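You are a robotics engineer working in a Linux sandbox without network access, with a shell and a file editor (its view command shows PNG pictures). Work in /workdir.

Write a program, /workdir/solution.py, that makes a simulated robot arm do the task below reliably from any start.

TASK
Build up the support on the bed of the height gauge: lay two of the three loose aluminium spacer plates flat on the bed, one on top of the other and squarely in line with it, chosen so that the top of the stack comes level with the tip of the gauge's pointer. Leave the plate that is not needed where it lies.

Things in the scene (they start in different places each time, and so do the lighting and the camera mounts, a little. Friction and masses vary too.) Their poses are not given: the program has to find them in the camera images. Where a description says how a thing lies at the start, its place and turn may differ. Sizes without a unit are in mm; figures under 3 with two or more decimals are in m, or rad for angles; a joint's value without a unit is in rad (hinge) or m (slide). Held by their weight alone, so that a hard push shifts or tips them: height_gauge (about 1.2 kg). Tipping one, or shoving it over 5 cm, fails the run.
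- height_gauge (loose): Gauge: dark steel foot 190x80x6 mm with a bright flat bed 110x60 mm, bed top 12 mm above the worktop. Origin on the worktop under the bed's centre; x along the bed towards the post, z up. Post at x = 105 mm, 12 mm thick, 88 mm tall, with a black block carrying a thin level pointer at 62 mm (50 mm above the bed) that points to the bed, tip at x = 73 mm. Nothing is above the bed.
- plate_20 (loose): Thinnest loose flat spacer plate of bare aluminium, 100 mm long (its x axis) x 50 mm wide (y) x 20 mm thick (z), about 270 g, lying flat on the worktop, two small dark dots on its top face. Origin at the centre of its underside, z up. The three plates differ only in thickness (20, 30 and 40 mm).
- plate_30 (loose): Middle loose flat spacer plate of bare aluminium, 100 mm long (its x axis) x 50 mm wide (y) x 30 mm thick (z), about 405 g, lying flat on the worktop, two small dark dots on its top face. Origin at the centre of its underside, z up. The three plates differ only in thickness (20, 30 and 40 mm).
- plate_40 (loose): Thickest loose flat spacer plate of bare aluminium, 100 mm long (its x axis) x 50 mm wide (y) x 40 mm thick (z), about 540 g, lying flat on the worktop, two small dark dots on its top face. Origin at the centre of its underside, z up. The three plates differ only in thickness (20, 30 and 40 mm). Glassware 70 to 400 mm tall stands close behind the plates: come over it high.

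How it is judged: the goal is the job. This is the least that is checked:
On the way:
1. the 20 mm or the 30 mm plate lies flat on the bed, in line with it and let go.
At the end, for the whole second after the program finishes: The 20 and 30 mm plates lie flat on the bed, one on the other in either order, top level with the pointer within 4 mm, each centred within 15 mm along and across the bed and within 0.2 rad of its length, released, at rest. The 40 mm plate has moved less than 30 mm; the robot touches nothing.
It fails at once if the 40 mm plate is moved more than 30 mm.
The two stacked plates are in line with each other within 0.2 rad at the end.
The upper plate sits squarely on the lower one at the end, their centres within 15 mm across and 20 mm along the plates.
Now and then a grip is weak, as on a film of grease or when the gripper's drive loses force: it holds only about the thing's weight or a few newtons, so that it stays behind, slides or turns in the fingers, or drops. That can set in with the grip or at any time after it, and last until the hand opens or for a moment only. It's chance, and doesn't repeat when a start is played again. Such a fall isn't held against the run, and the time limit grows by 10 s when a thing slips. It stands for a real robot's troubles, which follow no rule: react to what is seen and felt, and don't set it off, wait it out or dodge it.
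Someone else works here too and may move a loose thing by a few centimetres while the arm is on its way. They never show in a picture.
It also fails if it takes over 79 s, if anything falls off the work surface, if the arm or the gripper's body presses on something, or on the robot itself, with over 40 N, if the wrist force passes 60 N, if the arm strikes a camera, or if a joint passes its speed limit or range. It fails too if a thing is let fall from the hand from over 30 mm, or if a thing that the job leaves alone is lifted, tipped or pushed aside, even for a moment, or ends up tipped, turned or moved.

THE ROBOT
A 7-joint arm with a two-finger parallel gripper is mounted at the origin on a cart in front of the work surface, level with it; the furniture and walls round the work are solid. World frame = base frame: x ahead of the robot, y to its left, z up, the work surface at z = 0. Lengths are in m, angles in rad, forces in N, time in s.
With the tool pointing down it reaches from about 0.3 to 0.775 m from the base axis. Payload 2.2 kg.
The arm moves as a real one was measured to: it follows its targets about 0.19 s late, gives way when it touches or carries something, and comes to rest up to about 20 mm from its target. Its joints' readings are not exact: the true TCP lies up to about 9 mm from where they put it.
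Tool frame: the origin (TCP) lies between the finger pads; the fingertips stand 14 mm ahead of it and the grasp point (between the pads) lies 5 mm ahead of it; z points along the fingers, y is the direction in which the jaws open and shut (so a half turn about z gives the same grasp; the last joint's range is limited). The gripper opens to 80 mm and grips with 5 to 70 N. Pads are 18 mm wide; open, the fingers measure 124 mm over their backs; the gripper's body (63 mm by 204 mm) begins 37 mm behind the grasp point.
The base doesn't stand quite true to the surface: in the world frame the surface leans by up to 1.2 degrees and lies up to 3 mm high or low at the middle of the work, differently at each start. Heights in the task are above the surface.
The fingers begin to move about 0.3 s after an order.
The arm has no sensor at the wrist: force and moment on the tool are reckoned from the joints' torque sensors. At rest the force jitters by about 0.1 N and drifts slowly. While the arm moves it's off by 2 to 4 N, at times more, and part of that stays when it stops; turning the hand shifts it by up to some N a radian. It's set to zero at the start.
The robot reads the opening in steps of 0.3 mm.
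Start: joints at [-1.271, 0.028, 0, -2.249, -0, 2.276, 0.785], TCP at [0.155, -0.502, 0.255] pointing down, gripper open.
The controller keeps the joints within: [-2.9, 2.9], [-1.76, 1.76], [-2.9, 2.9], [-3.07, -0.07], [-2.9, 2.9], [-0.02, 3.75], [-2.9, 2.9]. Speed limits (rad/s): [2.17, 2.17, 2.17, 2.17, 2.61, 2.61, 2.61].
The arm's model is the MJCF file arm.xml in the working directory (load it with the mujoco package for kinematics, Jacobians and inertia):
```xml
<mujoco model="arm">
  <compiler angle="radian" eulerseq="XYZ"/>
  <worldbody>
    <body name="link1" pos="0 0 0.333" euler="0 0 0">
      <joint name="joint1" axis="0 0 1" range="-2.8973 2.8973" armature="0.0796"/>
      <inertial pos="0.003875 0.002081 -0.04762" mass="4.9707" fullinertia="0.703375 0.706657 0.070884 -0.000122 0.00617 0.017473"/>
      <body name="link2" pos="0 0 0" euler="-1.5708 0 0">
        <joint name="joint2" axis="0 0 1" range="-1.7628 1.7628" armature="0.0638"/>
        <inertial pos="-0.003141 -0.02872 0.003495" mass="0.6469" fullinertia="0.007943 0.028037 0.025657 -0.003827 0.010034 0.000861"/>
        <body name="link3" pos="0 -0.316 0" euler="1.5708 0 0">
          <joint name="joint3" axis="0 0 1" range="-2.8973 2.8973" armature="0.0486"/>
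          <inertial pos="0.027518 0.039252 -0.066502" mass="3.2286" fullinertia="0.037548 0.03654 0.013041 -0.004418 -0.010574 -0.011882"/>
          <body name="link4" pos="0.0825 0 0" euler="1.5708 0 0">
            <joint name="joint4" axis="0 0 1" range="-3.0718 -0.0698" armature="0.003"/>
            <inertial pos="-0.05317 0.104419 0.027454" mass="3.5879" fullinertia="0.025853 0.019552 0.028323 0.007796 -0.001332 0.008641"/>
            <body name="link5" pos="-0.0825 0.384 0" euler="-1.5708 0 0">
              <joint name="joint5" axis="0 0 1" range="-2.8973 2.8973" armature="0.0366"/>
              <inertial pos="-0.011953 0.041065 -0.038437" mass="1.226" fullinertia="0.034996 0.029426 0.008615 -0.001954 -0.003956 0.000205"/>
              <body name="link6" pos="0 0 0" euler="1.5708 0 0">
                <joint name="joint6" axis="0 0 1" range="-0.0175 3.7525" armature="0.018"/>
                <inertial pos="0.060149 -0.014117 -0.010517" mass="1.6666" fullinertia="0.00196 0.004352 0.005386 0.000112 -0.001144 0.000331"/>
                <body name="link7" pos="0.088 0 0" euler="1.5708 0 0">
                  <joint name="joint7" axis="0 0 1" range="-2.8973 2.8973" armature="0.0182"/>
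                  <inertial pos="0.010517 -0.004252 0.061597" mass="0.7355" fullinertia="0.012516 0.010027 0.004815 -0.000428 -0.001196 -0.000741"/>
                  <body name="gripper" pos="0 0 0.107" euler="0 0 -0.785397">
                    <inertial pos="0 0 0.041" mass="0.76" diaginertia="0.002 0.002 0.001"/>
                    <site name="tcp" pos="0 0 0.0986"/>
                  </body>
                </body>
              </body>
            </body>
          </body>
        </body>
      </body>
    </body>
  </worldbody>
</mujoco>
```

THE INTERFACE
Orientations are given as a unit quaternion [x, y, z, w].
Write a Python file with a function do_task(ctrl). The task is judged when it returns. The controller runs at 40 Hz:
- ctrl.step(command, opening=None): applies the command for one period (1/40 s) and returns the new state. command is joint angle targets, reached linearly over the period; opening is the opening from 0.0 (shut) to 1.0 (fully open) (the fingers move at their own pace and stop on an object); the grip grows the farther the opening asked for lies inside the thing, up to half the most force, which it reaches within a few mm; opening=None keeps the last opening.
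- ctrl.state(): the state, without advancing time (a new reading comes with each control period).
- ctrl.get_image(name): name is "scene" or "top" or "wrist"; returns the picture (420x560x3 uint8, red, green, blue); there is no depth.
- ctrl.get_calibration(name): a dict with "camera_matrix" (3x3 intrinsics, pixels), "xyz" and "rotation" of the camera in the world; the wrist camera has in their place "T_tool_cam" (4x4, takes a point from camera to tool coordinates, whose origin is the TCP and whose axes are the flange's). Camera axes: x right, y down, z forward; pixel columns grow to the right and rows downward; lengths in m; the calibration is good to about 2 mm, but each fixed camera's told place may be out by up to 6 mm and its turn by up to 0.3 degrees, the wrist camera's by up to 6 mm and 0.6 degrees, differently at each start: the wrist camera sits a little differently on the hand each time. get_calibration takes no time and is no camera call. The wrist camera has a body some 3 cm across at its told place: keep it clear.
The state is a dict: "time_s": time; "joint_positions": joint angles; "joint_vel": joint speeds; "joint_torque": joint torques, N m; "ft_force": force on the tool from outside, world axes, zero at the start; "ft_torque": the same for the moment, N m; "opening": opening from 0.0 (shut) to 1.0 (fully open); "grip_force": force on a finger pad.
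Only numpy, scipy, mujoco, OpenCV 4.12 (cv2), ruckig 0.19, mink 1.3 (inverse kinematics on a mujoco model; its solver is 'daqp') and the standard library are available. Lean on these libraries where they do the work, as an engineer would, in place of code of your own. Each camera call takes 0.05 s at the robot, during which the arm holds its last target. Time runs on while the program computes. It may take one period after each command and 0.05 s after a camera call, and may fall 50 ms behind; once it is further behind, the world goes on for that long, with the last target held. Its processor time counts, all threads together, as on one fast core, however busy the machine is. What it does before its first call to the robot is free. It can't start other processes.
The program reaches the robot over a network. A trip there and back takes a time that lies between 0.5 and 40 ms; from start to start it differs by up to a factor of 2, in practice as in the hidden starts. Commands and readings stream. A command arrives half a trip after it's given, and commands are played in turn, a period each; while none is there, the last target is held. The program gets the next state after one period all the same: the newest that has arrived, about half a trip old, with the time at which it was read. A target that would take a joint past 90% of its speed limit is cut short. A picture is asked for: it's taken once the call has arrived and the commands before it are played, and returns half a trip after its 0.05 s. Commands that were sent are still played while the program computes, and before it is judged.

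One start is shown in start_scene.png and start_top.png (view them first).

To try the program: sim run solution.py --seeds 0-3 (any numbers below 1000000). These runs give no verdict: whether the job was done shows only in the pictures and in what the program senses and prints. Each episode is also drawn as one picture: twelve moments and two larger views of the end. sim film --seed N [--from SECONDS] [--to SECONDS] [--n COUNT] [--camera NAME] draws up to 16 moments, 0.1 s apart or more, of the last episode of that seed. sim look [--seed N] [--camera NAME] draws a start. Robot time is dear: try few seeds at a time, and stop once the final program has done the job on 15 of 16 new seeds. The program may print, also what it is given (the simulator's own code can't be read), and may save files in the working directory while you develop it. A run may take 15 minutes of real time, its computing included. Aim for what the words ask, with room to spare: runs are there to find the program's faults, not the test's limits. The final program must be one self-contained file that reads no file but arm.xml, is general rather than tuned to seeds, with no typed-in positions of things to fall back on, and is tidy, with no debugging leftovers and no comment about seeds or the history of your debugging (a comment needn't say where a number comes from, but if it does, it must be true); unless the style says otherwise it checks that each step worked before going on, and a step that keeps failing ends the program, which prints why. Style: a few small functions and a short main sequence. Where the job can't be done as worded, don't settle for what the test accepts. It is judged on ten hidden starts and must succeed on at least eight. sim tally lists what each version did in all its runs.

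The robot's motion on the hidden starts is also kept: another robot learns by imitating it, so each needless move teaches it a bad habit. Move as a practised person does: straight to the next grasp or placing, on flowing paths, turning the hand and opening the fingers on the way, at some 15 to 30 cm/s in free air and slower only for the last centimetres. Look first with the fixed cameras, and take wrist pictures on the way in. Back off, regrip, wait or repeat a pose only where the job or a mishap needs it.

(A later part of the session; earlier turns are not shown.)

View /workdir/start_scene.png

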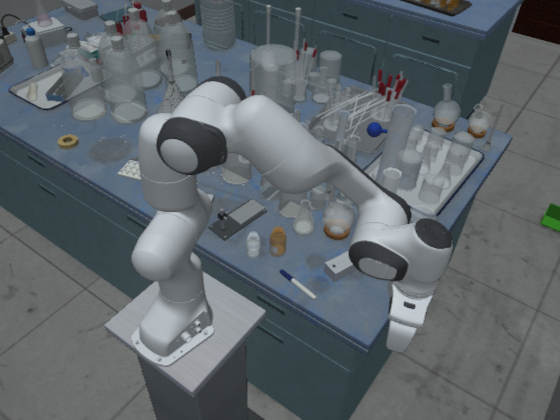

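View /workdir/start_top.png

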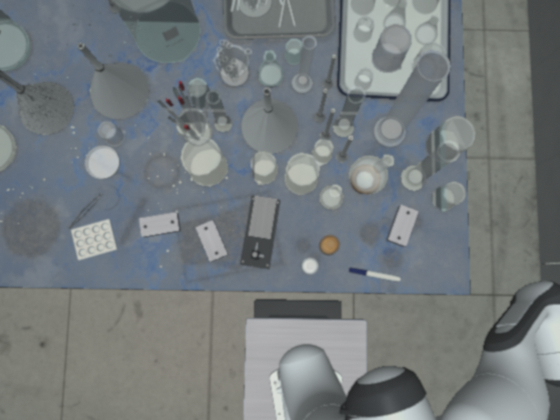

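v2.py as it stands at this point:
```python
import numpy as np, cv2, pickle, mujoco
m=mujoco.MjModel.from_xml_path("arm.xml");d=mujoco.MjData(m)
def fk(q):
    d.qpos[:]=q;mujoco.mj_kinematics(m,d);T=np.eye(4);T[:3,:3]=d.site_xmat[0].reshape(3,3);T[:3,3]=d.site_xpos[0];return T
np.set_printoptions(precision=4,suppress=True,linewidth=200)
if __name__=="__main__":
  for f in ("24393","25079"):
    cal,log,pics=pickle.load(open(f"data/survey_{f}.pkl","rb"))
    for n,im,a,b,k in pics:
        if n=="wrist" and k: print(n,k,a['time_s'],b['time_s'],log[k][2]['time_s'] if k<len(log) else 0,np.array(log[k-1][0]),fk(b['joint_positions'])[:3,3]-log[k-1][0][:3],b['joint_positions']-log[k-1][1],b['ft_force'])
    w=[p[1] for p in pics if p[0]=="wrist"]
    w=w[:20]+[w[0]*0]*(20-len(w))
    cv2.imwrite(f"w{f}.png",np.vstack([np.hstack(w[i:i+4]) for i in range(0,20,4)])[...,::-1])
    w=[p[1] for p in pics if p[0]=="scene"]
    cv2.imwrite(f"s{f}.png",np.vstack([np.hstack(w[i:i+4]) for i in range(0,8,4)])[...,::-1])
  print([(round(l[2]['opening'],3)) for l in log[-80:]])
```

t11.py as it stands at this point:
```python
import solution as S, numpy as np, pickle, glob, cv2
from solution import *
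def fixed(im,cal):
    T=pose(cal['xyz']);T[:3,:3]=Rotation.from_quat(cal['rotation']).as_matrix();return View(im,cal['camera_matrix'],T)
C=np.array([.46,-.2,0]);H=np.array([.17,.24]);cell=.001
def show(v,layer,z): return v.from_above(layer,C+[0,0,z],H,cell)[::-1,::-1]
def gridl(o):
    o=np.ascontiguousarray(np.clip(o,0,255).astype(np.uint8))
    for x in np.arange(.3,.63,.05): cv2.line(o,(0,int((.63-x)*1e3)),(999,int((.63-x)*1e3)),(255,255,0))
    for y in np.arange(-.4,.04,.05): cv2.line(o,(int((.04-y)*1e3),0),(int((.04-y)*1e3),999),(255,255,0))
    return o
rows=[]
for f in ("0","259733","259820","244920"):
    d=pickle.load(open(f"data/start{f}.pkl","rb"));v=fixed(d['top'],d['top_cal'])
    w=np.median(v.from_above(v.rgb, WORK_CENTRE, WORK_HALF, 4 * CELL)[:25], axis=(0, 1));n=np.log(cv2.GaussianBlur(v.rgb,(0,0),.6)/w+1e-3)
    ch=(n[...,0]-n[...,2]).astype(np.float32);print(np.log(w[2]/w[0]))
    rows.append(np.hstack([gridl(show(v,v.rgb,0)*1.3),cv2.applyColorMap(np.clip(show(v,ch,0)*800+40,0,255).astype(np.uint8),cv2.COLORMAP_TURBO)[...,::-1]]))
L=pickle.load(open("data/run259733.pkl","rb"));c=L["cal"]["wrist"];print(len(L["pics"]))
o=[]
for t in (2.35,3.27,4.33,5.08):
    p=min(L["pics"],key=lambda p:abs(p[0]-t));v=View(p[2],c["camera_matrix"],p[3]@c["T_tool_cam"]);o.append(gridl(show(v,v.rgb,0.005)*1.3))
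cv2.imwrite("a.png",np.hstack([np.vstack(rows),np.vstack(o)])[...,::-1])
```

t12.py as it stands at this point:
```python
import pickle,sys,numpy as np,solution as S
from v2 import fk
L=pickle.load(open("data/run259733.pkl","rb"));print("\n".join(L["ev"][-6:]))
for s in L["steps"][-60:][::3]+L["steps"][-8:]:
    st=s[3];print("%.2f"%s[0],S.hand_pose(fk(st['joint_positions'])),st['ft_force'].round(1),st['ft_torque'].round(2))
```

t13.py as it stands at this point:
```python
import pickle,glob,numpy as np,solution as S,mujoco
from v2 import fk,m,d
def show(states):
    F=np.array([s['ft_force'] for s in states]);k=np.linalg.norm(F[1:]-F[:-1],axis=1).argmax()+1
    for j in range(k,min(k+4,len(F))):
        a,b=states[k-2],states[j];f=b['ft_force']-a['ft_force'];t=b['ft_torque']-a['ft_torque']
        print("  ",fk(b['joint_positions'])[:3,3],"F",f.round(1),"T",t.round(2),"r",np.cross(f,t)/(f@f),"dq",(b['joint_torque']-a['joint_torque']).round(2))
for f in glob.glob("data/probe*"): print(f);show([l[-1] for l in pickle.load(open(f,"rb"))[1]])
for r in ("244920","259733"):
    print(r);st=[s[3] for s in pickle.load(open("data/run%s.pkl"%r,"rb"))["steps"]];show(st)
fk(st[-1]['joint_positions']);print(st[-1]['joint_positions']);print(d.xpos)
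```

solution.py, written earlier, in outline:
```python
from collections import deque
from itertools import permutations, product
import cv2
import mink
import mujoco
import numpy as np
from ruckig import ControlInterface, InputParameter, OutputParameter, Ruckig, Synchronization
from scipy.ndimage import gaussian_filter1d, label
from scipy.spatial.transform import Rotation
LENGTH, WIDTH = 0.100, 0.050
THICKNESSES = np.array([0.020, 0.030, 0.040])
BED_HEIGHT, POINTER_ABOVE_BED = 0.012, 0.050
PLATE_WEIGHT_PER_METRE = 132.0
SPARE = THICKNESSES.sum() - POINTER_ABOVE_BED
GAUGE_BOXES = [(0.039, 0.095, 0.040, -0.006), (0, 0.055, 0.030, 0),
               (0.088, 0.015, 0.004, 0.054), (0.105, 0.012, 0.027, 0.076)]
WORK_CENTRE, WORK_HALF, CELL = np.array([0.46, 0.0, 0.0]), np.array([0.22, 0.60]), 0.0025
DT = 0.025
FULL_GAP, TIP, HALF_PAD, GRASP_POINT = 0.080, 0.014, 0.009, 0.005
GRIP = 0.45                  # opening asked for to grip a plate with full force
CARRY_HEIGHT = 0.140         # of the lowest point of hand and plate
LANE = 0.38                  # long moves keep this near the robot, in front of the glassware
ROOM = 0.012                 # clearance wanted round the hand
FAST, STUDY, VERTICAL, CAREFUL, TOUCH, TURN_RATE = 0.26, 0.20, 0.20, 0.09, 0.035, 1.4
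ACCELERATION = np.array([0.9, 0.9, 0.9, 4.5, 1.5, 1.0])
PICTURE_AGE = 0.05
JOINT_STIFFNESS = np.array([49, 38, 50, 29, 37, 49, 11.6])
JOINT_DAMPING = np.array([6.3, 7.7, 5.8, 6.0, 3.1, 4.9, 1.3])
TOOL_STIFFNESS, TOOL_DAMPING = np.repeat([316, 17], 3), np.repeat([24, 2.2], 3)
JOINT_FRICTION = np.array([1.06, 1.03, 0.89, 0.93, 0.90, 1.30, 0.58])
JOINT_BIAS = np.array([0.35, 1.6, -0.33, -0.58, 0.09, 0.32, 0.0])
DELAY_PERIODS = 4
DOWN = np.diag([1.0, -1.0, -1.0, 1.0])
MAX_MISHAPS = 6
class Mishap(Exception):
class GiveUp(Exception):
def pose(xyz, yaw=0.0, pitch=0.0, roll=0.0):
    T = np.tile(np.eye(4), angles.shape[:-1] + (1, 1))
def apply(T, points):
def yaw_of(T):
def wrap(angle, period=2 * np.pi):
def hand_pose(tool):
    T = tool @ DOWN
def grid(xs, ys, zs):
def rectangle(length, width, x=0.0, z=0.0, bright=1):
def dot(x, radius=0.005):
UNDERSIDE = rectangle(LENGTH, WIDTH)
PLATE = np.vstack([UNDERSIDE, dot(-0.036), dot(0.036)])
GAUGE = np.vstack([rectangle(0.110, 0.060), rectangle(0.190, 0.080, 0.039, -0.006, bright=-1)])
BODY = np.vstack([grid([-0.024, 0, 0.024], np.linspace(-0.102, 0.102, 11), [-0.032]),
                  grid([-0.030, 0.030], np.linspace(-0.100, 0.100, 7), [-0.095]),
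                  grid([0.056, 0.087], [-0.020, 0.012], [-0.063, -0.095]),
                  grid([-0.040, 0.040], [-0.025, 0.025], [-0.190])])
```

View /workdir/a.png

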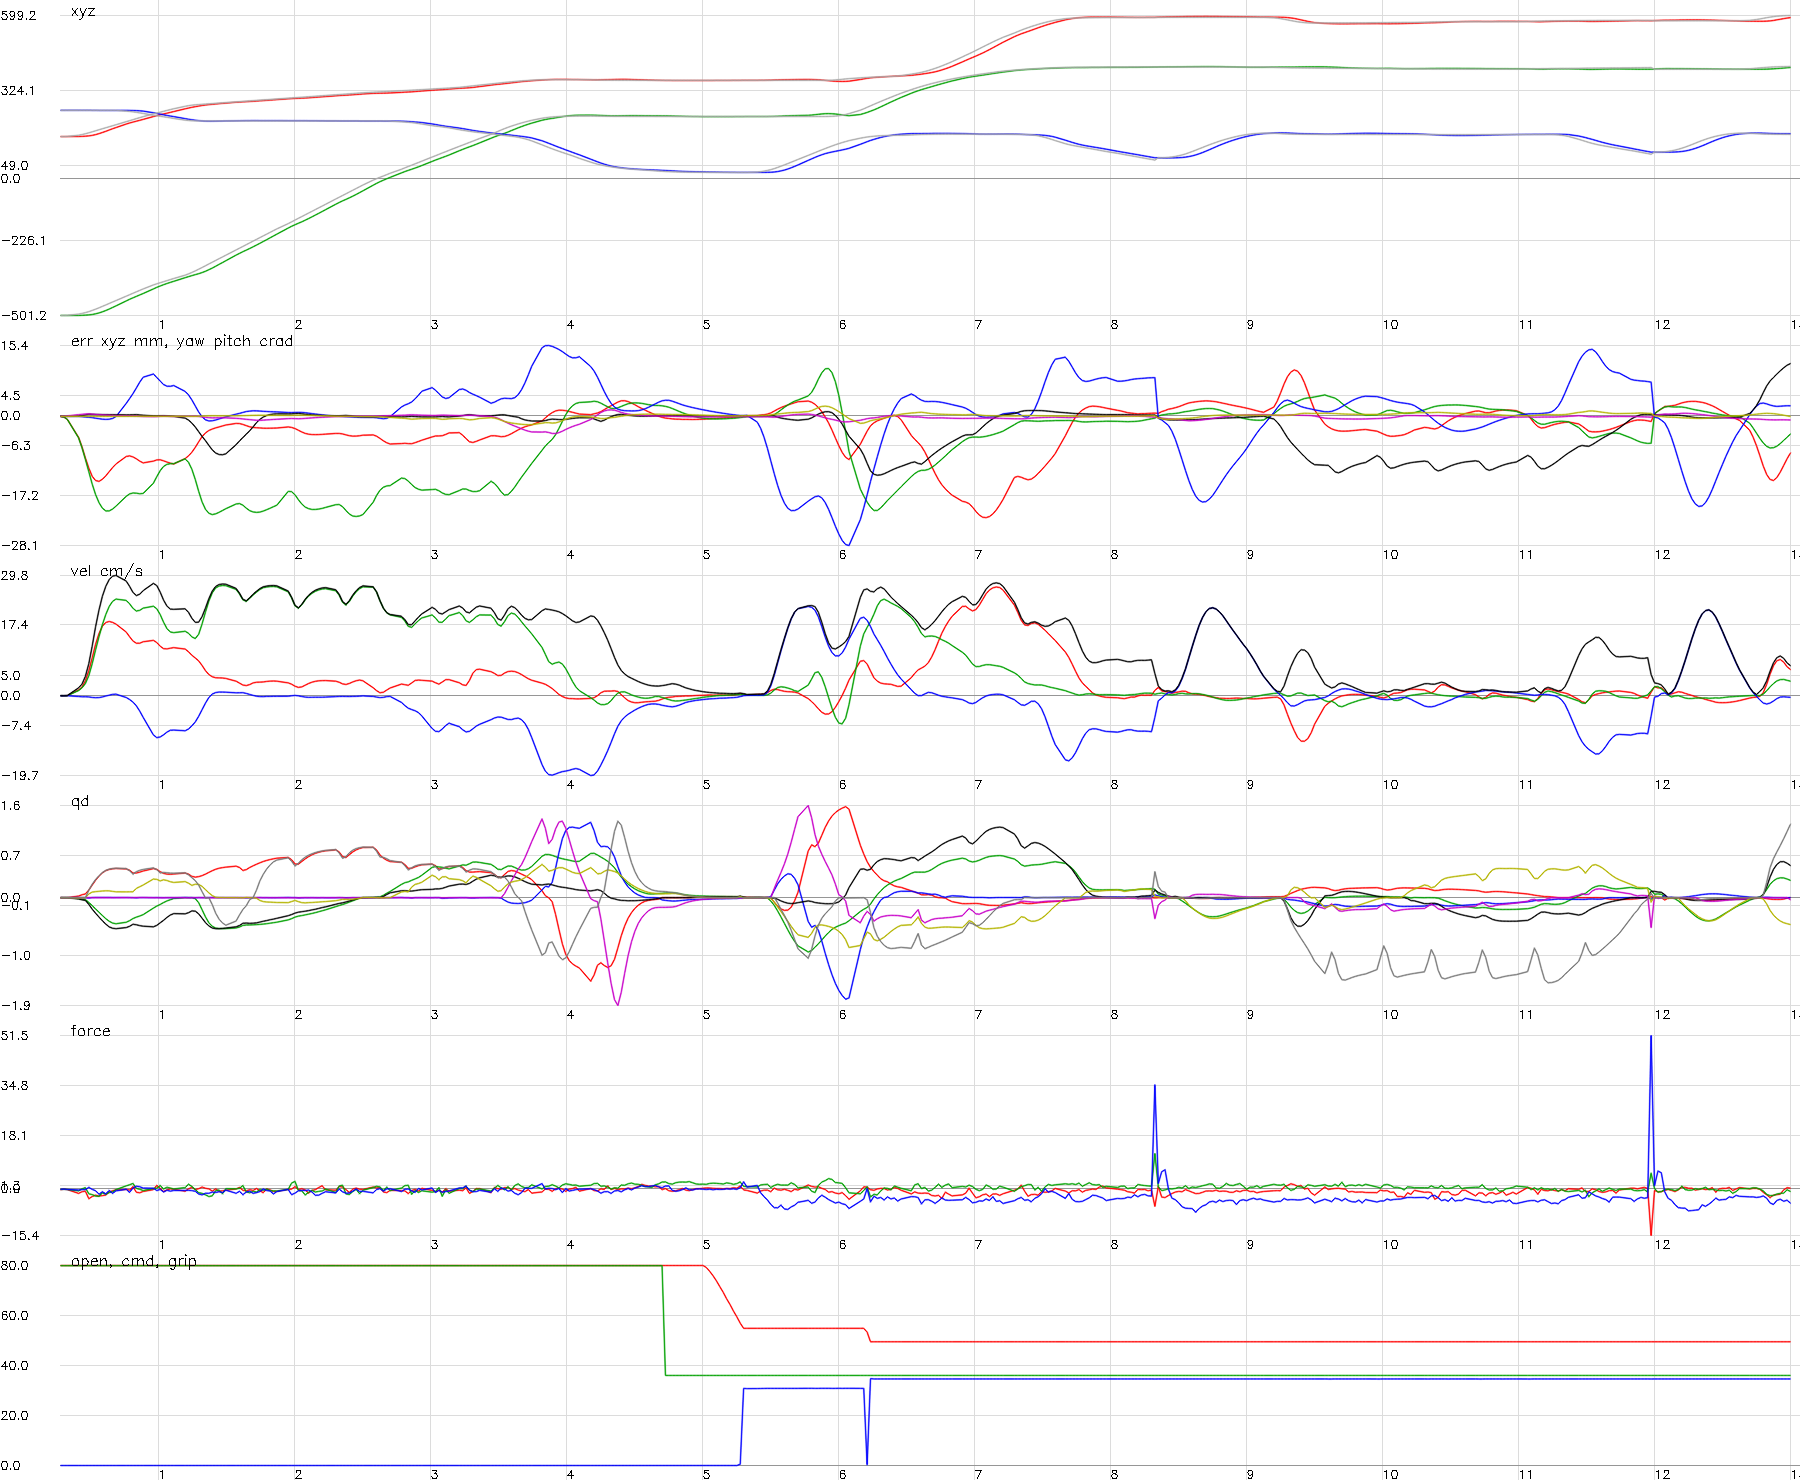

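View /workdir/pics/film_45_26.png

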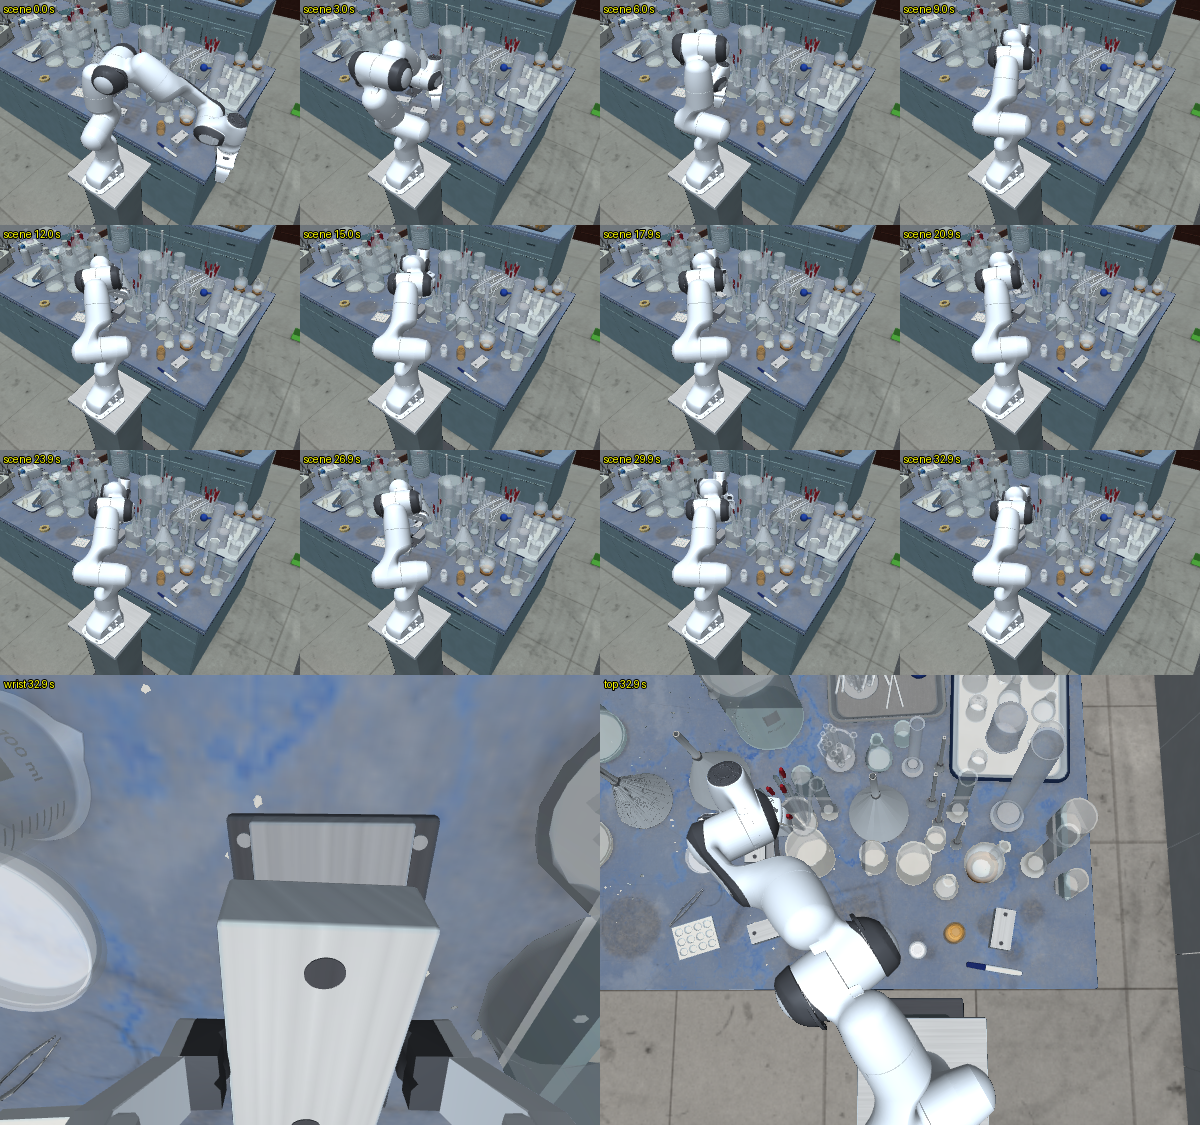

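```bash
cd /workdir && cat t5.py; cat > t10.py <<'E'
import sys,pickle,numpy as np,cv2
L=pickle.load(open("data/run%s.pkl"%sys.argv[1],"rb"))
cv2.imwrite("b.png",cv2.resize(L["pics"][0][2][...,::-1],None,fx=3,fy=3,interpolation=cv2.INTER_CUBIC))
E
python t10.py 252629
```

View /workdir/b.png

```text
import solution as S, numpy as np, pickle, glob, time, cv2
class C:
    def __init__(s,d): s.d=d
    def state(s): return s.d['state']
    def get_image(s,n): return s.d[n]
    def get_calibration(s,n): return s.d[n+'_cal']
out=[]
for f in sorted(glob.glob("data/start*")):
    d=pickle.load(open(f,"rb"));arm=S.Arm(C(d));t=time.process_time();b=S.Bench(arm);s="%s %.2f"%(f[10:16],time.process_time()-t)
    v=arm.picture("top");o=v.from_above(v.rgb,S.WORK_CENTRE+[0,0,.03],S.WORK_HALF,S.CELL/1.5).astype(np.uint8)
    px=lambda p:((p[...,:2]-S.WORK_CENTRE[:2]+S.WORK_HALF)/S.CELL*1.5)[...,::-1].round().astype(np.int32)
    for c in cv2.findContours((b.clutter<0).astype(np.uint8),cv2.RETR_LIST,cv2.CHAIN_APPROX_NONE)[0]: cv2.polylines(o,[(c*1.5).astype(np.int32)],True,(255,0,0))
    for p in sorted(b.plates,key=lambda p:p.T[1,3]):
        t=time.process_time();g=S.Grasp(b,p);s+=" | %s r%.0f %.0fms"%(g.OPTIONS[g.option][1:].round(3),g.room*1e3,(time.process_time()-t)*1e3)
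        P=S.apply(p.T@g.on_plate,S.BODY)
        cv2.polylines(o,[cv2.convexHull(px(P[:47]))],True,(0,255,0));cv2.polylines(o,[cv2.convexHull(px(P[47:55]))],True,(255,255,0))
    print(s);out.append(o[::-1,::-1][20:,30:650])
cv2.imwrite("a.png",np.vstack([np.hstack(out[i:i+3]) for i in range(0,24,3)])[...,::-1])
rng=np.random.default_rng(0);R=[]
for f in sorted(glob.glob("data/start*")):
    d=pickle.load(open(f,"rb"));b=S.Bench(S.Arm(C(d)))
    for p in b.plates:
        T=p.T
        for k in range(3):
            a=rng.uniform(0,7);p.T=T.copy();p.T[:2,3]+=.025*np.array([np.cos(a),np.sin(a)])
            if b.room(S.apply(p.T,S.UNDERSIDE[:,:3]-[0,0,.028]),p,p).min()>.003: R.append(S.Grasp(b,p).room*1e3)
        p.T=T
print(len(R),np.sort(R)[:25].round())
```

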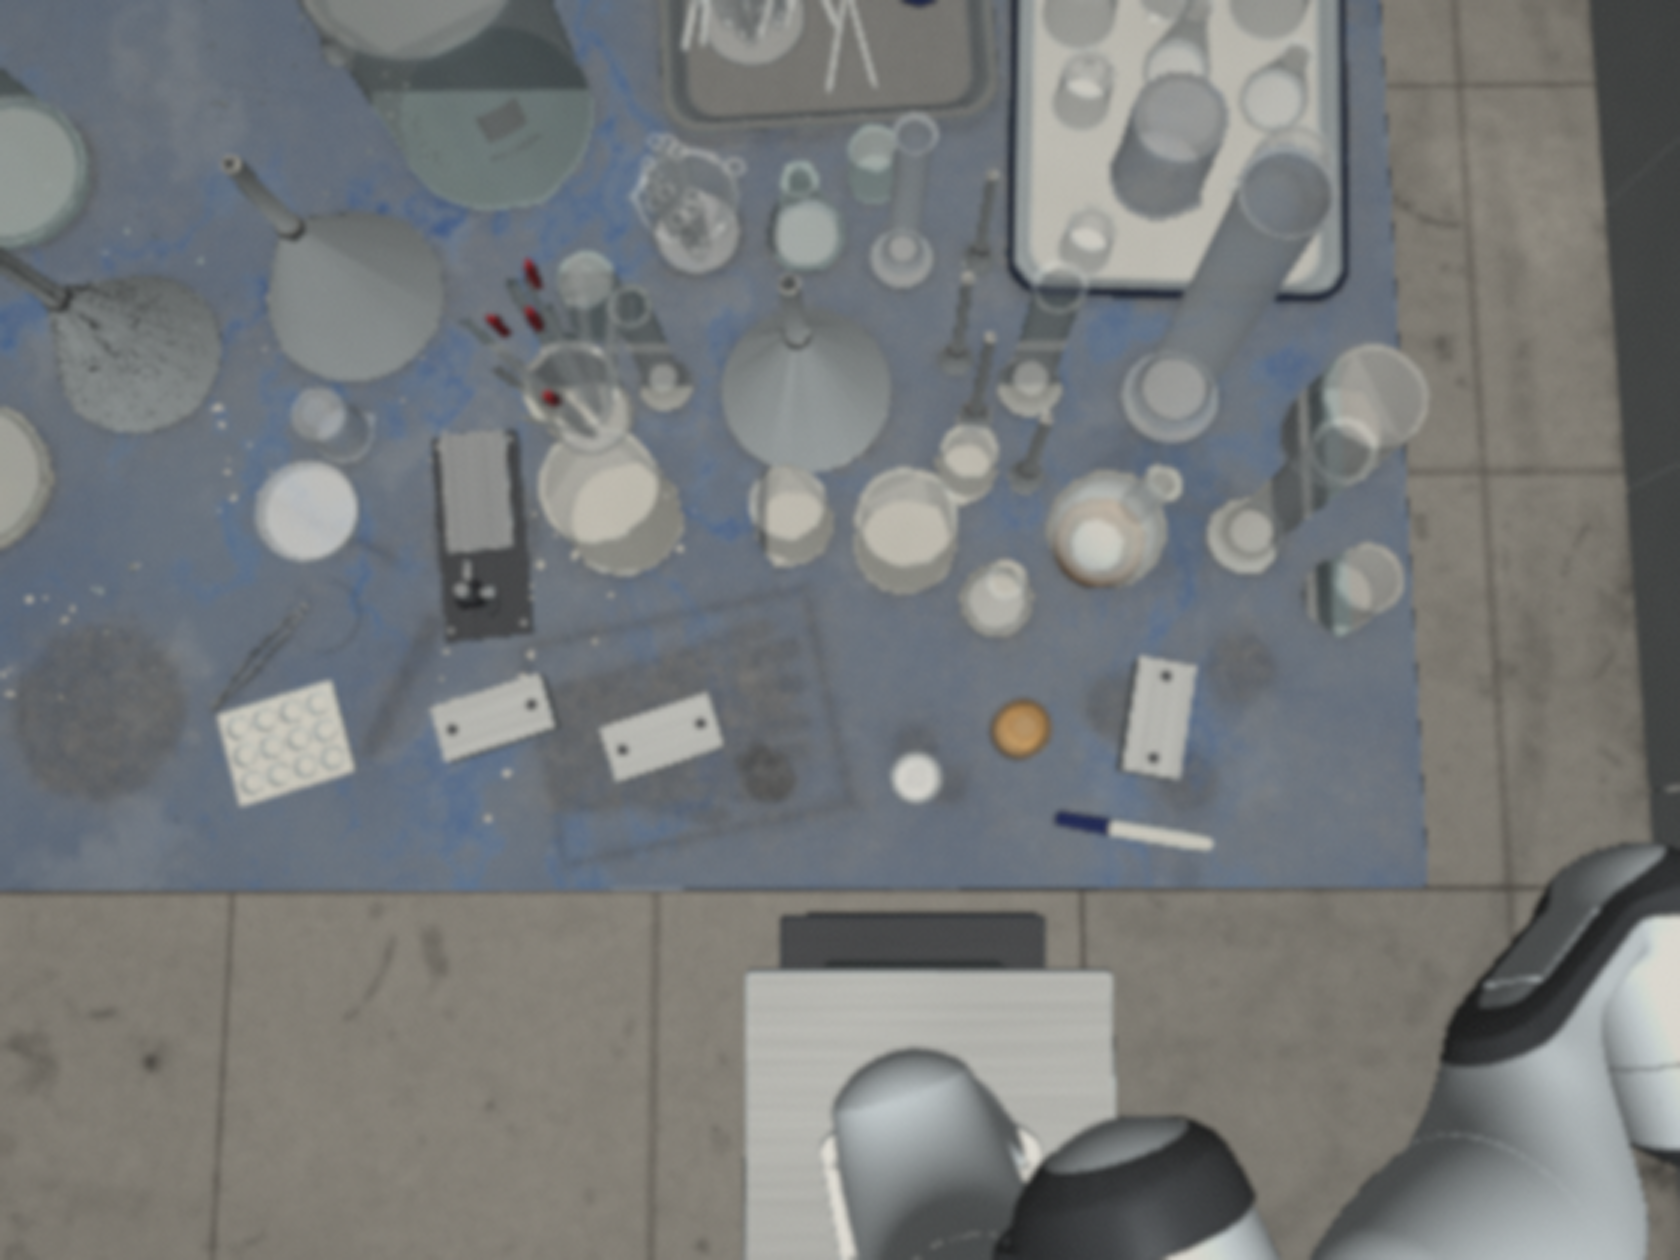

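```bash
cd /workdir && cat > t11.py <<'E'
import sys,pickle,numpy as np
from v2 import fk
import solution as S
np.set_printoptions(precision=3,suppress=True)
L=pickle.load(open("data/run%s.pkl"%sys.argv[1],"rb"))
st=[s[3] for s in L["steps"]]
F=np.array([s['ft_force'] for s in st]);M=np.array([s['ft_torque'] for s in st])
for i in range(8,len(st)):
    f=F[i]-F[i-6:i-2].mean(0);m=M[i]-M[i-6:i-2].mean(0)
    if np.linalg.norm(f)>8:
        T=fk(st[i]['joint_positions']);R=T[:3,:3]
        ft,mt=R.T@f,R.T@m
        p=np.cross(ft,mt)/(ft@ft)+[0,0,-.2056]
        p=p+ft*(-.032-p[2])/ft[2]
        print("%.2f"%st[i]['time_s'],f.round(0),"tool",p,"world",S.apply(T,p[None])[0],S.hand_pose(T))
E
python t11.py 252629; cat grab.py; ls data | wc -l
cat > t12.py <<'E'
import solution as S, numpy as np, pickle, glob
class C:
    def __init__(s,d): s.d=d
    def state(s): return s.d['state']
    def get_image(s,n): return s.d[n]
    def get_calibration(s,n): return s.d[n+'_cal']
for f in sorted(glob.glob("data/start*")):
    d=pickle.load(open(f,"rb"));b=S.Bench(S.Arm(C(d)))
    p=b.plates[0];tools=S.seats(b,p)@S.pose([0,0,-.007])@S.DOWN
    print(f[10:16],b.gauge.T[:2,3].round(3),"%.2f"%S.yaw_of(b.gauge.T),(b.room(S.apply(tools,S.BODY),b.gauge,p).min(1)*1e3).round())
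E
OMP_NUM_THREADS=1 python t12.py
```

```text
8.32 [-5. 11. 37.] tool [ 0.022  0.099 -0.032] world [0.628 0.312 0.097] [0.592 0.41  0.077 0.092 0.208 0.067]
8.38 [-2. -2.  8.] tool [ 0.04   0.083 -0.032] world [0.646 0.33  0.095] [0.593 0.41  0.077 0.087 0.204 0.062]
8.43 [-1. -4. -8.] tool [ 0.011  0.093 -0.032] world [0.618 0.317 0.1  ] [0.594 0.411 0.077 0.084 0.203 0.061]
8.45 [  0.  -3. -13.] tool [ 0.011  0.096 -0.032] world [0.618 0.314 0.1  ] [0.594 0.411 0.077 0.084 0.203 0.061]
8.47 [  2.  -3. -16.] tool [ 0.018  0.093 -0.032] world [0.625 0.318 0.099] [0.594 0.411 0.077 0.084 0.202 0.061]
8.50 [ 1.  1. -8.] tool [ 0.02   0.083 -0.032] world [0.626 0.328 0.1  ] [0.595 0.411 0.077 0.084 0.201 0.062]
8.53 [ 1.  1. -8.] tool [ 0.021  0.077 -0.032] world [0.628 0.335 0.101] [0.595 0.411 0.078 0.084 0.2   0.062]
11.97 [-16.   6.  55.] tool [ 0.016 -0.081 -0.032] world [0.565 0.322 0.132] [0.58  0.402 0.098 3.248 0.208 0.072]
12.03 [-1. -0.  9.] tool [ 0.018 -0.088 -0.032] world [0.564 0.315 0.131] [0.581 0.403 0.098 3.251 0.211 0.072]
12.07 [  3.  -1. -12.] tool [ 0.015 -0.062 -0.032] world [0.567 0.343 0.13 ] [0.582 0.404 0.098 3.251 0.213 0.071]
12.10 [  4.  -1. -17.] tool [ 0.01  -0.077 -0.032] world [0.572 0.329 0.132] [0.582 0.404 0.098 3.251 0.213 0.07 ]
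12.12 [  4.  -1. -20.] tool [ 0.015 -0.073 -0.032] world [0.568 0.331 0.131] [0.582 0.404 0.098 3.251 0.213 0.07 ]
12.15 [-0. -0. -8.] tool [ 0.005 -0.045 -0.032] world [0.575 0.36  0.132] [0.582 0.404 0.098 3.251 0.213 0.07 ]
12.18 [ 0.  0. -8.] tool [ 0.001 -0.041 -0.032] world [0.578 0.365 0.133] [0.583 0.404 0.099 3.25  0.214 0.07 ]
15.72 [-3. -4. 11.] tool [ 0.016  0.085 -0.032] world [0.621 0.327 0.099] [0.593 0.412 0.077 0.077 0.199 0.068]
15.78 [-6. -4. 12.] tool [ 0.013  0.068 -0.032] world [0.617 0.344 0.101] [0.594 0.412 0.077 0.077 0.198 0.068]
15.80 [-5. -4.  8.] tool [ 0.033  0.046 -0.032] world [0.636 0.367 0.099] [0.594 0.412 0.077 0.077 0.198 0.069]
15.82 [-4. -3.  9.] tool [ 0.03   0.062 -0.032] world [0.634 0.351 0.098] [0.594 0.412 0.077 0.077 0.198 0.069]
15.93 [  3.   2. -14.] tool [ 0.001  0.087 -0.032] world [0.608 0.324 0.103] [0.594 0.413 0.077 0.077 0.197 0.069]
15.95 [  3.   1. -16.] tool [-0.005  0.087 -0.032] world [0.602 0.324 0.104] [0.595 0.413 0.078 0.077 0.196 0.069]
15.97 [  2.   2. -14.] tool [-0.005  0.083 -0.032] world [0.602 0.328 0.104] [0.595 0.413 0.078 0.077 0.196 0.07 ]
16.00 [  1.   1. -12.] tool [-0.004  0.067 -0.032] world [0.602 0.344 0.106] [0.595 0.413 0.078 0.077 0.195 0.07 ]
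16.02 [ 2.  2. -8.] tool [ 0.005  0.057 -0.032] world [0.61  0.355 0.106] [0.595 0.413 0.079 0.077 0.194 0.071]
19.55 [-1. -0.  9.] tool [ 0.013 -0.086 -0.032] world [0.568 0.32  0.132] [0.58  0.405 0.097 3.248 0.214 0.079]
19.57 [-1. -0.  8.] tool [ 0.015 -0.084 -0.032] world [0.567 0.323 0.132] [0.581 0.406 0.097 3.248 0.215 0.079]
19.60 [-1. -1. 11.] tool [ 0.012 -0.076 -0.032] world [0.57  0.331 0.131] [0.581 0.406 0.097 3.248 0.216 0.079]
19.62 [-1. -1. 10.] tool [ 0.016 -0.08  -0.032] world [0.566 0.327 0.131] [0.582 0.406 0.097 3.248 0.216 0.079]
19.65 [-0. -0.  9.] tool [ 0.026 -0.092 -0.032] world [0.558 0.314 0.129] [0.582 0.407 0.097 3.249 0.217 0.078]
19.75 [  1.   1. -12.] tool [ 0.024 -0.097 -0.032] world [0.562 0.311 0.131] [0.583 0.408 0.097 3.248 0.22  0.076]
19.77 [  1.  -0. -14.] tool [ 0.025 -0.095 -0.032] world [0.56  0.313 0.13 ] [0.583 0.408 0.097 3.248 0.22  0.076]
19.80 [  1.   0. -15.] tool [ 0.022 -0.089 -0.032] world [0.563 0.319 0.131] [0.584 0.408 0.098 3.248 0.22  0.076]
19.82 [  0.  -1. -13.] tool [ 0.009 -0.069 -0.032] world [0.574 0.34  0.132] [0.584 0.408 0.098 3.248 0.221 0.076]
19.85 [  1.   0. -10.] tool [-0.001 -0.055 -0.032] world [0.583 0.355 0.135] [0.584 0.408 0.099 3.248 0.222 0.075]
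23.38 [-8. -9. 19.] tool [-0.002  0.108 -0.032] world [0.605 0.303 0.101] [0.593 0.412 0.078 0.078 0.201 0.076]
23.41 [-5. -3.  7.] tool [ 0.023  0.069 -0.032] world [0.627 0.344 0.099] [0.594 0.412 0.078 0.078 0.2   0.076]
23.43 [-6. -3. 11.] tool [ 0.023  0.091 -0.032] world [0.629 0.322 0.098] [0.594 0.413 0.078 0.078 0.2   0.076]
23.53 [  3.   2. -13.] tool [ 0.011  0.103 -0.032] world [0.618 0.309 0.1  ] [0.594 0.413 0.078 0.078 0.199 0.077]
23.56 [  2.   0. -12.] tool [ 0.006  0.089 -0.032] world [0.612 0.323 0.102] [0.595 0.413 0.078 0.078 0.198 0.077]
23.58 [  2.   1. -12.] tool [ 0.009  0.084 -0.032] world [0.615 0.328 0.102] [0.595 0.413 0.079 0.078 0.198 0.078]
23.61 [  2.   1. -10.] tool [ 0.016  0.071 -0.032] world [0.621 0.341 0.102] [0.595 0.413 0.079 0.078 0.197 0.078]
27.13 [ 0. -0.  8.] tool [ 0.046 -0.114 -0.032] world [0.54  0.289 0.127] [0.58  0.406 0.097 3.255 0.214 0.08 ]
27.18 [-1. -1. 11.] tool [ 0.022 -0.086 -0.032] world [0.561 0.32  0.13 ] [0.581 0.406 0.097 3.256 0.216 0.079]
27.21 [-1. -0. 10.] tool [ 0.011 -0.083 -0.032] world [0.571 0.324 0.132] [0.581 0.407 0.097 3.256 0.216 0.079]
27.23 [-1. -0.  9.] tool [ 0.009 -0.081 -0.032] world [0.574 0.327 0.132] [0.582 0.407 0.097 3.256 0.217 0.079]
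27.33 [  2.   2. -12.] tool [ 0.015 -0.084 -0.032] world [0.569 0.324 0.131] [0.583 0.408 0.097 3.256 0.22  0.077]
27.36 [  1.   1. -14.] tool [ 0.023 -0.082 -0.032] world [0.562 0.326 0.13 ] [0.583 0.408 0.097 3.256 0.22  0.077]
27.38 [  1.   1. -15.] tool [ 0.018 -0.078 -0.032] world [0.566 0.331 0.13 ] [0.583 0.408 0.097 3.256 0.22  0.077]
27.41 [  0.   0. -13.] tool [ 0.011 -0.057 -0.032] world [0.571 0.352 0.131] [0.583 0.408 0.098 3.256 0.221 0.076]
27.43 [ 0.  1. -9.] tool [ 0.009 -0.05  -0.032] world [0.573 0.36  0.132] [0.584 0.409 0.099 3.256 0.222 0.076]
30.96 [-5. -7. 13.] tool [-0.011  0.084 -0.032] world [0.595 0.326 0.105] [0.593 0.412 0.077 0.08  0.205 0.071]
30.98 [-5. -3.  7.] tool [ 0.054  0.045 -0.032] world [0.656 0.37  0.095] [0.593 0.412 0.077 0.08  0.204 0.071]
import pickle
def do_task(ctrl):
    d={}
    for n in ("top","scene","wrist"):
        d[n]=ctrl.get_image(n); d[n+"_cal"]=ctrl.get_calibration(n)
    d["state"]=ctrl.state()
    k=int(d["top_cal"]["xyz"][0]*1e6); print(k)
    pickle.dump(d,open(f"data/start{k}.pkl","wb"))
49
0.pkl [0.413 0.313] 2.94 [20.  5.]
1.pkl [0.405 0.195] -3.09 [20. 19.]
2.pkl [0.415 0.126] -2.92 [ 7. -5.]
217868 [0.418 0.19 ] 2.94 [20. 18.]
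233165 [0.523 0.415] 2.99 [-18. -18.]
233376 [0.383 0.367] -2.95 [20. 49.]
235524 [0.386 0.225] 2.93 [20. 38.]
236497 [0.545 0.431] 2.92 [-10. -10.]
244417 [0.425 0.389] 2.95 [20. 47.]
244920 [0.402 0.387] 2.92 [20. 49.]
246320 [0.503 0.426] 3.07 [5. 5.]
254266 [0.447 0.452] -2.99 [20. 49.]
259733 [0.43  0.131] -3.01 [ 10. -11.]
259820 [0.378 0.381] 3.09 [20. 49.]
260701 [0.392 0.172] 3.03 [20. 24.]
277131 [0.418 0.343] 2.97 [20. 13.]
283204 [0.391 0.309] -3.06 [20. 24.]
286257 [0.419 0.175] 3.03 [20. 14.]
293940 [0.407 0.392] 2.94 [20. 49.]
3.pkl [0.409 0.399] 2.90 [20. 49.]
4.pkl [0.426 0.173] 2.93 [18. -3.]
5.pkl [0.416 0.12 ] -3.04 [15. -2.]
6.pkl [0.428 0.4  ] 3.09 [20. 45.]
7.pkl [0.389 0.429] 3.02 [20. 49.]
```

```bash
cd /workdir && python -c "
import cv2,numpy as np
cv2.imwrite('b.png',np.hstack([cv2.imread('pics/film_45_%d.png'%k)[675:,:600] for k in (9,24,25)]))"; cat data/run252418.txt; tail -25 data/run273014.txt
```

View /workdir/b.png

```text
0.38 z249 | c 345.0 -331.4 23.5 y3.05 [2.  7.7 0. ]
0.72 z210 | c 346.2 -329.1 24.8 y3.06 [ 2.  11.7  0. ]
1.10 z176 | c 347.7 -323.1 25.3 y3.05 [ 2.2 15.7  0. ]
1.48 z145 | c 345.7 -319.0 24.0 y3.04 [ 2.2 15.7  0. ]
1.83 z92 | c 344.0 -317.8 24.0 y3.04 [ 2.2 15.7  0. ]
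2.18 z61 | c 344.1 -317.2 24.2 y3.04 [ 2.2 15.7  0. ]
== descend_on_plate done 2.73 [ 0.3232 -0.3081  0.0242 -0.001  -0.2189 -0.0223] [ 0.3242 -0.3075  0.0259  0.0021 -0.2195 -0.0224] [ 0.7 -1.8 -0. ] 0.9999503105590062 0.0
== pick done 3.38 [ 0.3232 -0.3081  0.0199 -0.001  -0.2189 -0.0223] [ 0.3231 -0.3094  0.0197 -0.0019 -0.2192 -0.0245] [-0.9 -1.5 -0. ] 0.6409937888198757 33.28119457772118
3.47 z20 | held 21.9 -1.4 -0.8 y0.14 True p0.220
3.82 z63 | held 21.9 -1.4 -0.5 y0.14 True p0.220
4.19 z135 | held 21.9 -1.4 -0.5 y0.14 True p0.220
4.58 z163 | held 21.9 -1.4 -0.5 y0.14 True p0.220
4.95 z165 | held 21.9 -1.4 -0.2 y0.14 True p0.217
5.33 z165 | held 21.9 -1.4 -0.3 y0.14 True p0.217
5.71 z165 | held 21.9 -1.4 -0.2 y0.14 True p0.217
6.08 z165 | G 422.3 232.9 19.1 y2.93 | held 21.9 -1.4 -0.3 y0.14 True p0.217
6.46 z147 | a 444.1 338.7 51.2 y0.07 [0.  0.5 2.8] | held 21.9 -1.4 -0.3 y0.14 True p0.217
6.84 z78 | a 442.1 339.3 48.3 y0.07 [0.  0.5 5.6] | held 21.9 -1.3 -0.2 y0.14 True p0.217
== descend_on_stack done 7.37 [ 0.3994  0.2343  0.0417 -0.0707 -0.2146 -0.0161] [ 0.3994  0.2343  0.0417 -0.0707 -0.2146 -0.0161] [-7.8 -7.2 29.3] 0.6409937888198757 33.76264042730327
8.34 z114 | a 442.6 338.8 48.8 y0.06 [0.  0.5 5.6] | c 424.3 236.9 46.5 y-0.20 [ 2.2 15.7  0. ]
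== rise done 8.34 [ 0.3994  0.2343  0.1139 -0.0707 -0.2146 -0.0161] [ 0.402   0.2323  0.1086 -0.0701 -0.2209 -0.0203] [ 0.1 -1.  -0.3] 0.9166211180124223 0.0
8.69 z151 | G 420.0 233.7 15.0 y2.92 | a 443.8 338.3 50.2 y0.07 [0.  2.9 8.5] | c 425.5 236.8 46.1 y-0.20 [ 2.2 15.7  0. ]
9.07 z154 | a 443.8 337.5 45.4 y0.05 [0.  2.9 8.5] | b 436.9 439.0 30.8 y2.83 [3.6 0.  0. ] | c 425.0 234.3 43.0 y-0.21 [ 2.2 15.7  0. ]
9.43 z136 | a 442.1 336.5 43.1 y0.03 [0.  2.9 8.5] | b 435.5 439.6 26.8 y2.82 [3.6 0.  0. ]
9.80 z64 | a 440.1 335.2 43.5 y0.03 [0.  2.9 8.5] | b 433.8 438.9 27.0 y2.82 [3.6 0.  0. ]
== descend_on_plate done 10.20 [ 0.4339  0.439   0.0316 -0.3254 -0.      0.    ] [ 0.4332  0.4392  0.0349 -0.3246  0.0005  0.0006] [-0.7 -2.5  1.3] 0.9005962732919254 0.0
== pick done 10.78 [ 0.4338  0.4389  0.0271 -0.3255 -0.      0.    ] [ 0.4332  0.4388  0.0273 -0.3256  0.0011 -0.0007] [-0.7 -2.1  0.2] 0.6217639751552795 34.90844786167145
10.86 z27 | held 0.0 -3.1 -1.6 y-0.02 True p0.000
11.21 z70 | held 0.0 -3.1 -1.8 y-0.02 True p0.000
11.56 z135 | a 441.3 336.0 43.5 y0.03 [ 0.   2.9 11.5] | held -0.0 -3.1 -1.6 y-0.02 True p0.000
11.92 z157 | a 443.4 337.7 44.9 y0.04 [ 0.   2.9 11.5] | c 424.6 235.0 44.0 y-0.22 [ 2.2 15.7  0. ] | held 0.2 -3.0 -2.1 y-0.02 True p0.000
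12.29 z158 | a 444.8 336.7 48.7 y0.06 [ 0.   2.9 11.5] | c 425.9 235.2 43.5 y-0.21 [ 2.2 15.7  0. ] | held 0.3 -2.8 -2.7 y-0.02 True p0.000
12.67 z114 | a 445.0 336.5 48.1 y0.07 [ 0.   2.9 14.7] | c 426.0 234.8 45.8 y-0.20 [ 2.2 15.7  0. ] | held -0.0 -3.1 -1.6 y-0.02 True p0.000
== descend_on_stack done 13.34 [ 4.232e-01  2.313e-01  6.430e-02 -2.292e-01 -2.000e-04  1.200e-03] [ 4.232e-01  2.313e-01  6.430e-02 -2.292e-01 -2.000e-04  1.200e-03] [-6.8 -5.2 23.4] 0.6217639751552795 35.0150603055954
14.30 z128 | a 444.5 334.7 49.6 y0.08 [ 0.   2.9 17.6] | b 427.3 236.3 64.8 y-0.22 [3.6 0.  0. ]
== rise done 14.30 [ 4.232e-01  2.313e-01  1.281e-01 -2.292e-01 -2.000e-04  1.200e-03] [ 0.4244  0.2315  0.126  -0.2291  0.0015 -0.0009] [ 0.4 -1.  -0.6] 0.8973913043478261 0.0
4.08 z138 | held 9.4 -1.5 2.0 y0.10 True p0.220
4.45 z159 | held 9.4 -1.5 1.8 y0.10 True p0.220
4.83 z160 | a 407.3 73.3 43.9 y2.78 [0. 0. 4.] | held 9.5 -1.6 1.7 y0.10 True p0.220
5.21 z160 | a 406.2 77.0 44.1 y2.78 [0. 0. 4.] | held 9.3 -1.2 2.1 y0.09 True p0.220
5.58 z160 | G 389.9 206.5 16.2 y3.07 | a 405.2 75.6 40.3 y2.78 [0. 0. 4.] | held 9.3 -1.7 2.8 y0.10 True p0.220
5.96 z138 | a 403.3 76.3 40.1 y2.78 [0.  0.  7.9] | held 9.5 -1.5 1.6 y0.10 True p0.220
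6.34 z67 | a 401.3 76.6 39.4 y2.78 [0.  0.  7.9] | held 9.5 -1.4 1.6 y0.10 True p0.220
== descend_on_stack done 6.79 [ 0.3776  0.2025  0.035   0.0277 -0.2139 -0.0317] [ 0.3776  0.2025  0.035   0.0277 -0.2139 -0.0317] [-5.5 -4.9 26.6] 0.6313788819875775 34.30188992433045
7.77 z108 | c 391.1 208.1 35.0 y-0.07 [11.1  1.1  0. ]
== rise done 7.77 [ 0.3776  0.2025  0.1076  0.0277 -0.2139 -0.0317] [ 0.3791  0.2009  0.0962  0.0358 -0.2168 -0.0385] [-0.5  1.2  0.8] 0.9070062111801241 0.0
8.12 z150 | G 387.2 207.5 15.6 y3.07 | a 403.0 76.5 40.7 y2.78 [ 0.   0.  11.7] | c 392.0 209.3 34.7 y-0.07 [11.1  1.1  0. ]
8.47 z154 | G 390.4 209.9 14.0 y3.05 | b 533.1 421.3 34.9 y2.33 [0. 4. 0.] | c 394.3 211.4 32.7 y-0.08 [11.1  1.1  0. ]
8.82 z154 | b 531.2 419.9 32.3 y2.34 [0. 4. 0.] | c 395.4 210.6 35.6 y-0.08 [11.1  1.1  0. ]
9.18 z131 | b 530.1 420.0 30.5 y2.34 [0. 4. 0.]
== descend_on_plate done 10.00 [ 0.5301  0.42    0.0281 -0.8049 -0.      0.    ] [ 5.295e-01  4.198e-01  3.140e-02 -8.057e-01  8.000e-04 -1.300e-03] [-0.9  0.8  2.2] 0.9005962732919254 0.0
== pick done 10.57 [ 0.5301  0.42    0.0236 -0.8049 -0.      0.    ] [ 0.5299  0.4197  0.0235 -0.8048  0.     -0.0012] [-0.3  1.6 -1.1] 0.6185590062111801 35.04813551902771
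10.66 z24 | held -1.5 -2.4 -8.3 y-0.01 True p0.000
11.03 z71 | held -1.5 -2.5 -8.3 y-0.01 True p-0.000
11.41 z140 | held -1.5 -2.5 -8.3 y-0.01 True p-0.000
11.79 z161 | c 393.0 205.6 31.2 y-0.07 [11.1  1.1  0. ] | held -1.5 -2.5 -8.5 y-0.01 True p-0.000
12.17 z161 | c 392.2 206.8 29.2 y-0.08 [11.1  1.1  0. ] | held -1.7 -2.6 -7.9 y-0.01 True p-0.000
12.54 z135 | a 403.9 74.8 40.9 y2.77 [ 0.   0.  15.5] | c 394.1 207.6 37.0 y-0.07 [11.1  1.1  0. ] | held -1.5 -2.5 -8.5 y-0.01 True p-0.000
== descend_on_stack done 13.37 [ 0.3942  0.2066  0.0565 -0.09   -0.      0.0011] [ 0.3942  0.2066  0.0565 -0.09   -0.      0.0011] [-15.4  -7.3  57.1] 0.6185590062111801 34.99350070953369
14.32 z122 | a 403.6 74.8 43.9 y2.77 [ 0.   0.  15.5] | b 396.7 210.9 67.5 y-0.09 [0. 4. 0.]
== rise done 14.32 [ 0.3942  0.2066  0.1222 -0.09   -0.      0.0011] [ 0.3948  0.2067  0.119  -0.0899  0.0028 -0.0009] [-1.3  0.3  1.7] 0.8941863354037266 0.0
```

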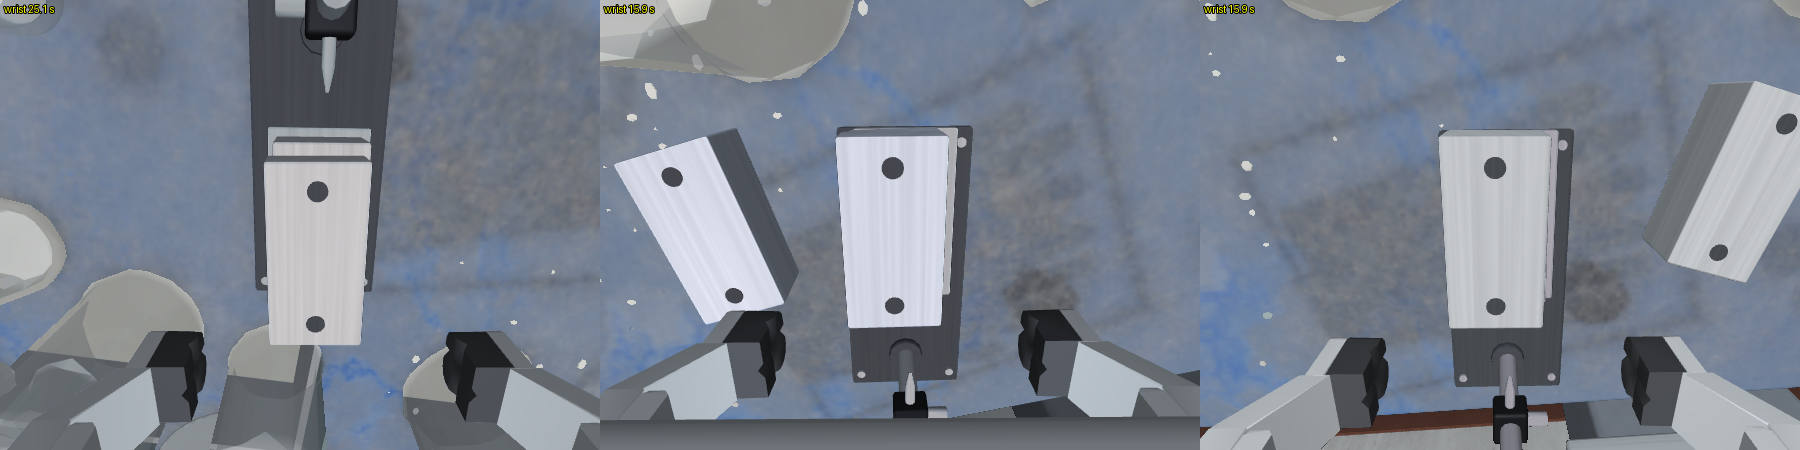

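```bash
cd /workdir && cat > t13.py <<'E'
import glob,pickle,re,numpy as np,os
import solution as S
np.set_printoptions(precision=3,suppress=True)
for f in sorted(glob.glob("data/run*.txt"),key=os.path.getmtime):
    L=pickle.load(open(f[:-3]+"pkl","rb"));pics={"%.2f"%p[0]:p[3] for p in L["pics"]}
    rows=[];ep=0
    for line in open(f):
        if line.startswith("== pick"): ep+=1
        m=re.match(r"([\d.]+) z",line)
        if not m or m[1] not in pics: continue
        T=pics[m[1]]
        for n,x,y,z in re.findall(r"\| ([Gabc]) ([-\d.]+) ([-\d.]+) ([-\d.]+)",line):
            p=np.array([x,y,z],float)/1e3
            if np.hypot(*(p-T[:3,3])[:2])<0.13: rows.append(((n,ep),p,T))
    A=[];B=[]
    for k in set(r[0] for r in rows):
        R=[r for r in rows if r[0]==k];P=np.array([r[1] for r in R]);Z=np.array([r[2][2,3] for r in R])
        if len(R)<2 or np.ptp(P[:,:2],axis=0).max()>.013 or np.ptp([S.hand_pose(r[2])[3] for r in R])>.8: continue
        u=P[0,:2]/np.hypot(*P[0,:2]);v=np.array([-u[1],u[0]])
        A+=list(Z-Z.mean());B+=list(np.c_[(P-P.mean(0))[:,:2]@u,(P-P.mean(0))[:,:2]@v,(P-P.mean(0))[:,2]])
    A=np.array(A);B=np.array(B)
    if len(A): print(f,len(A),A@B/(A@A),(B-np.outer(A,A@B/(A@A))).std(0)*1e3)
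E
python t13.py
```

```text
data/run250799.txt 17 [ 0.03  -0.    -0.022] [0.994 0.656 1.244]
data/run243934.txt 16 [ 0.032 -0.025 -0.018] [1.035 1.008 1.704]
data/run244920.txt 16 [ 0.077 -0.012  0.02 ] [1.211 1.076 3.047]
data/run233165.txt 16 [0.022 0.012 0.008] [1.02  1.048 1.604]
data/run235524.txt 3 [ 0.066 -0.006  0.044] [0.759 0.522 1.668]
data/run273014.txt 17 [ 0.045 -0.01  -0.007] [0.914 0.694 1.694]
data/run252418.txt 25 [ 0.034 -0.014  0.002] [1.12  0.818 2.011]
data/run259733.txt 11 [-0.001  0.033  0.015] [0.431 1.022 1.204]
data/run252629.txt 5 [ 0.056 -0.011  0.078] [0.425 1.223 2.46 ]
```

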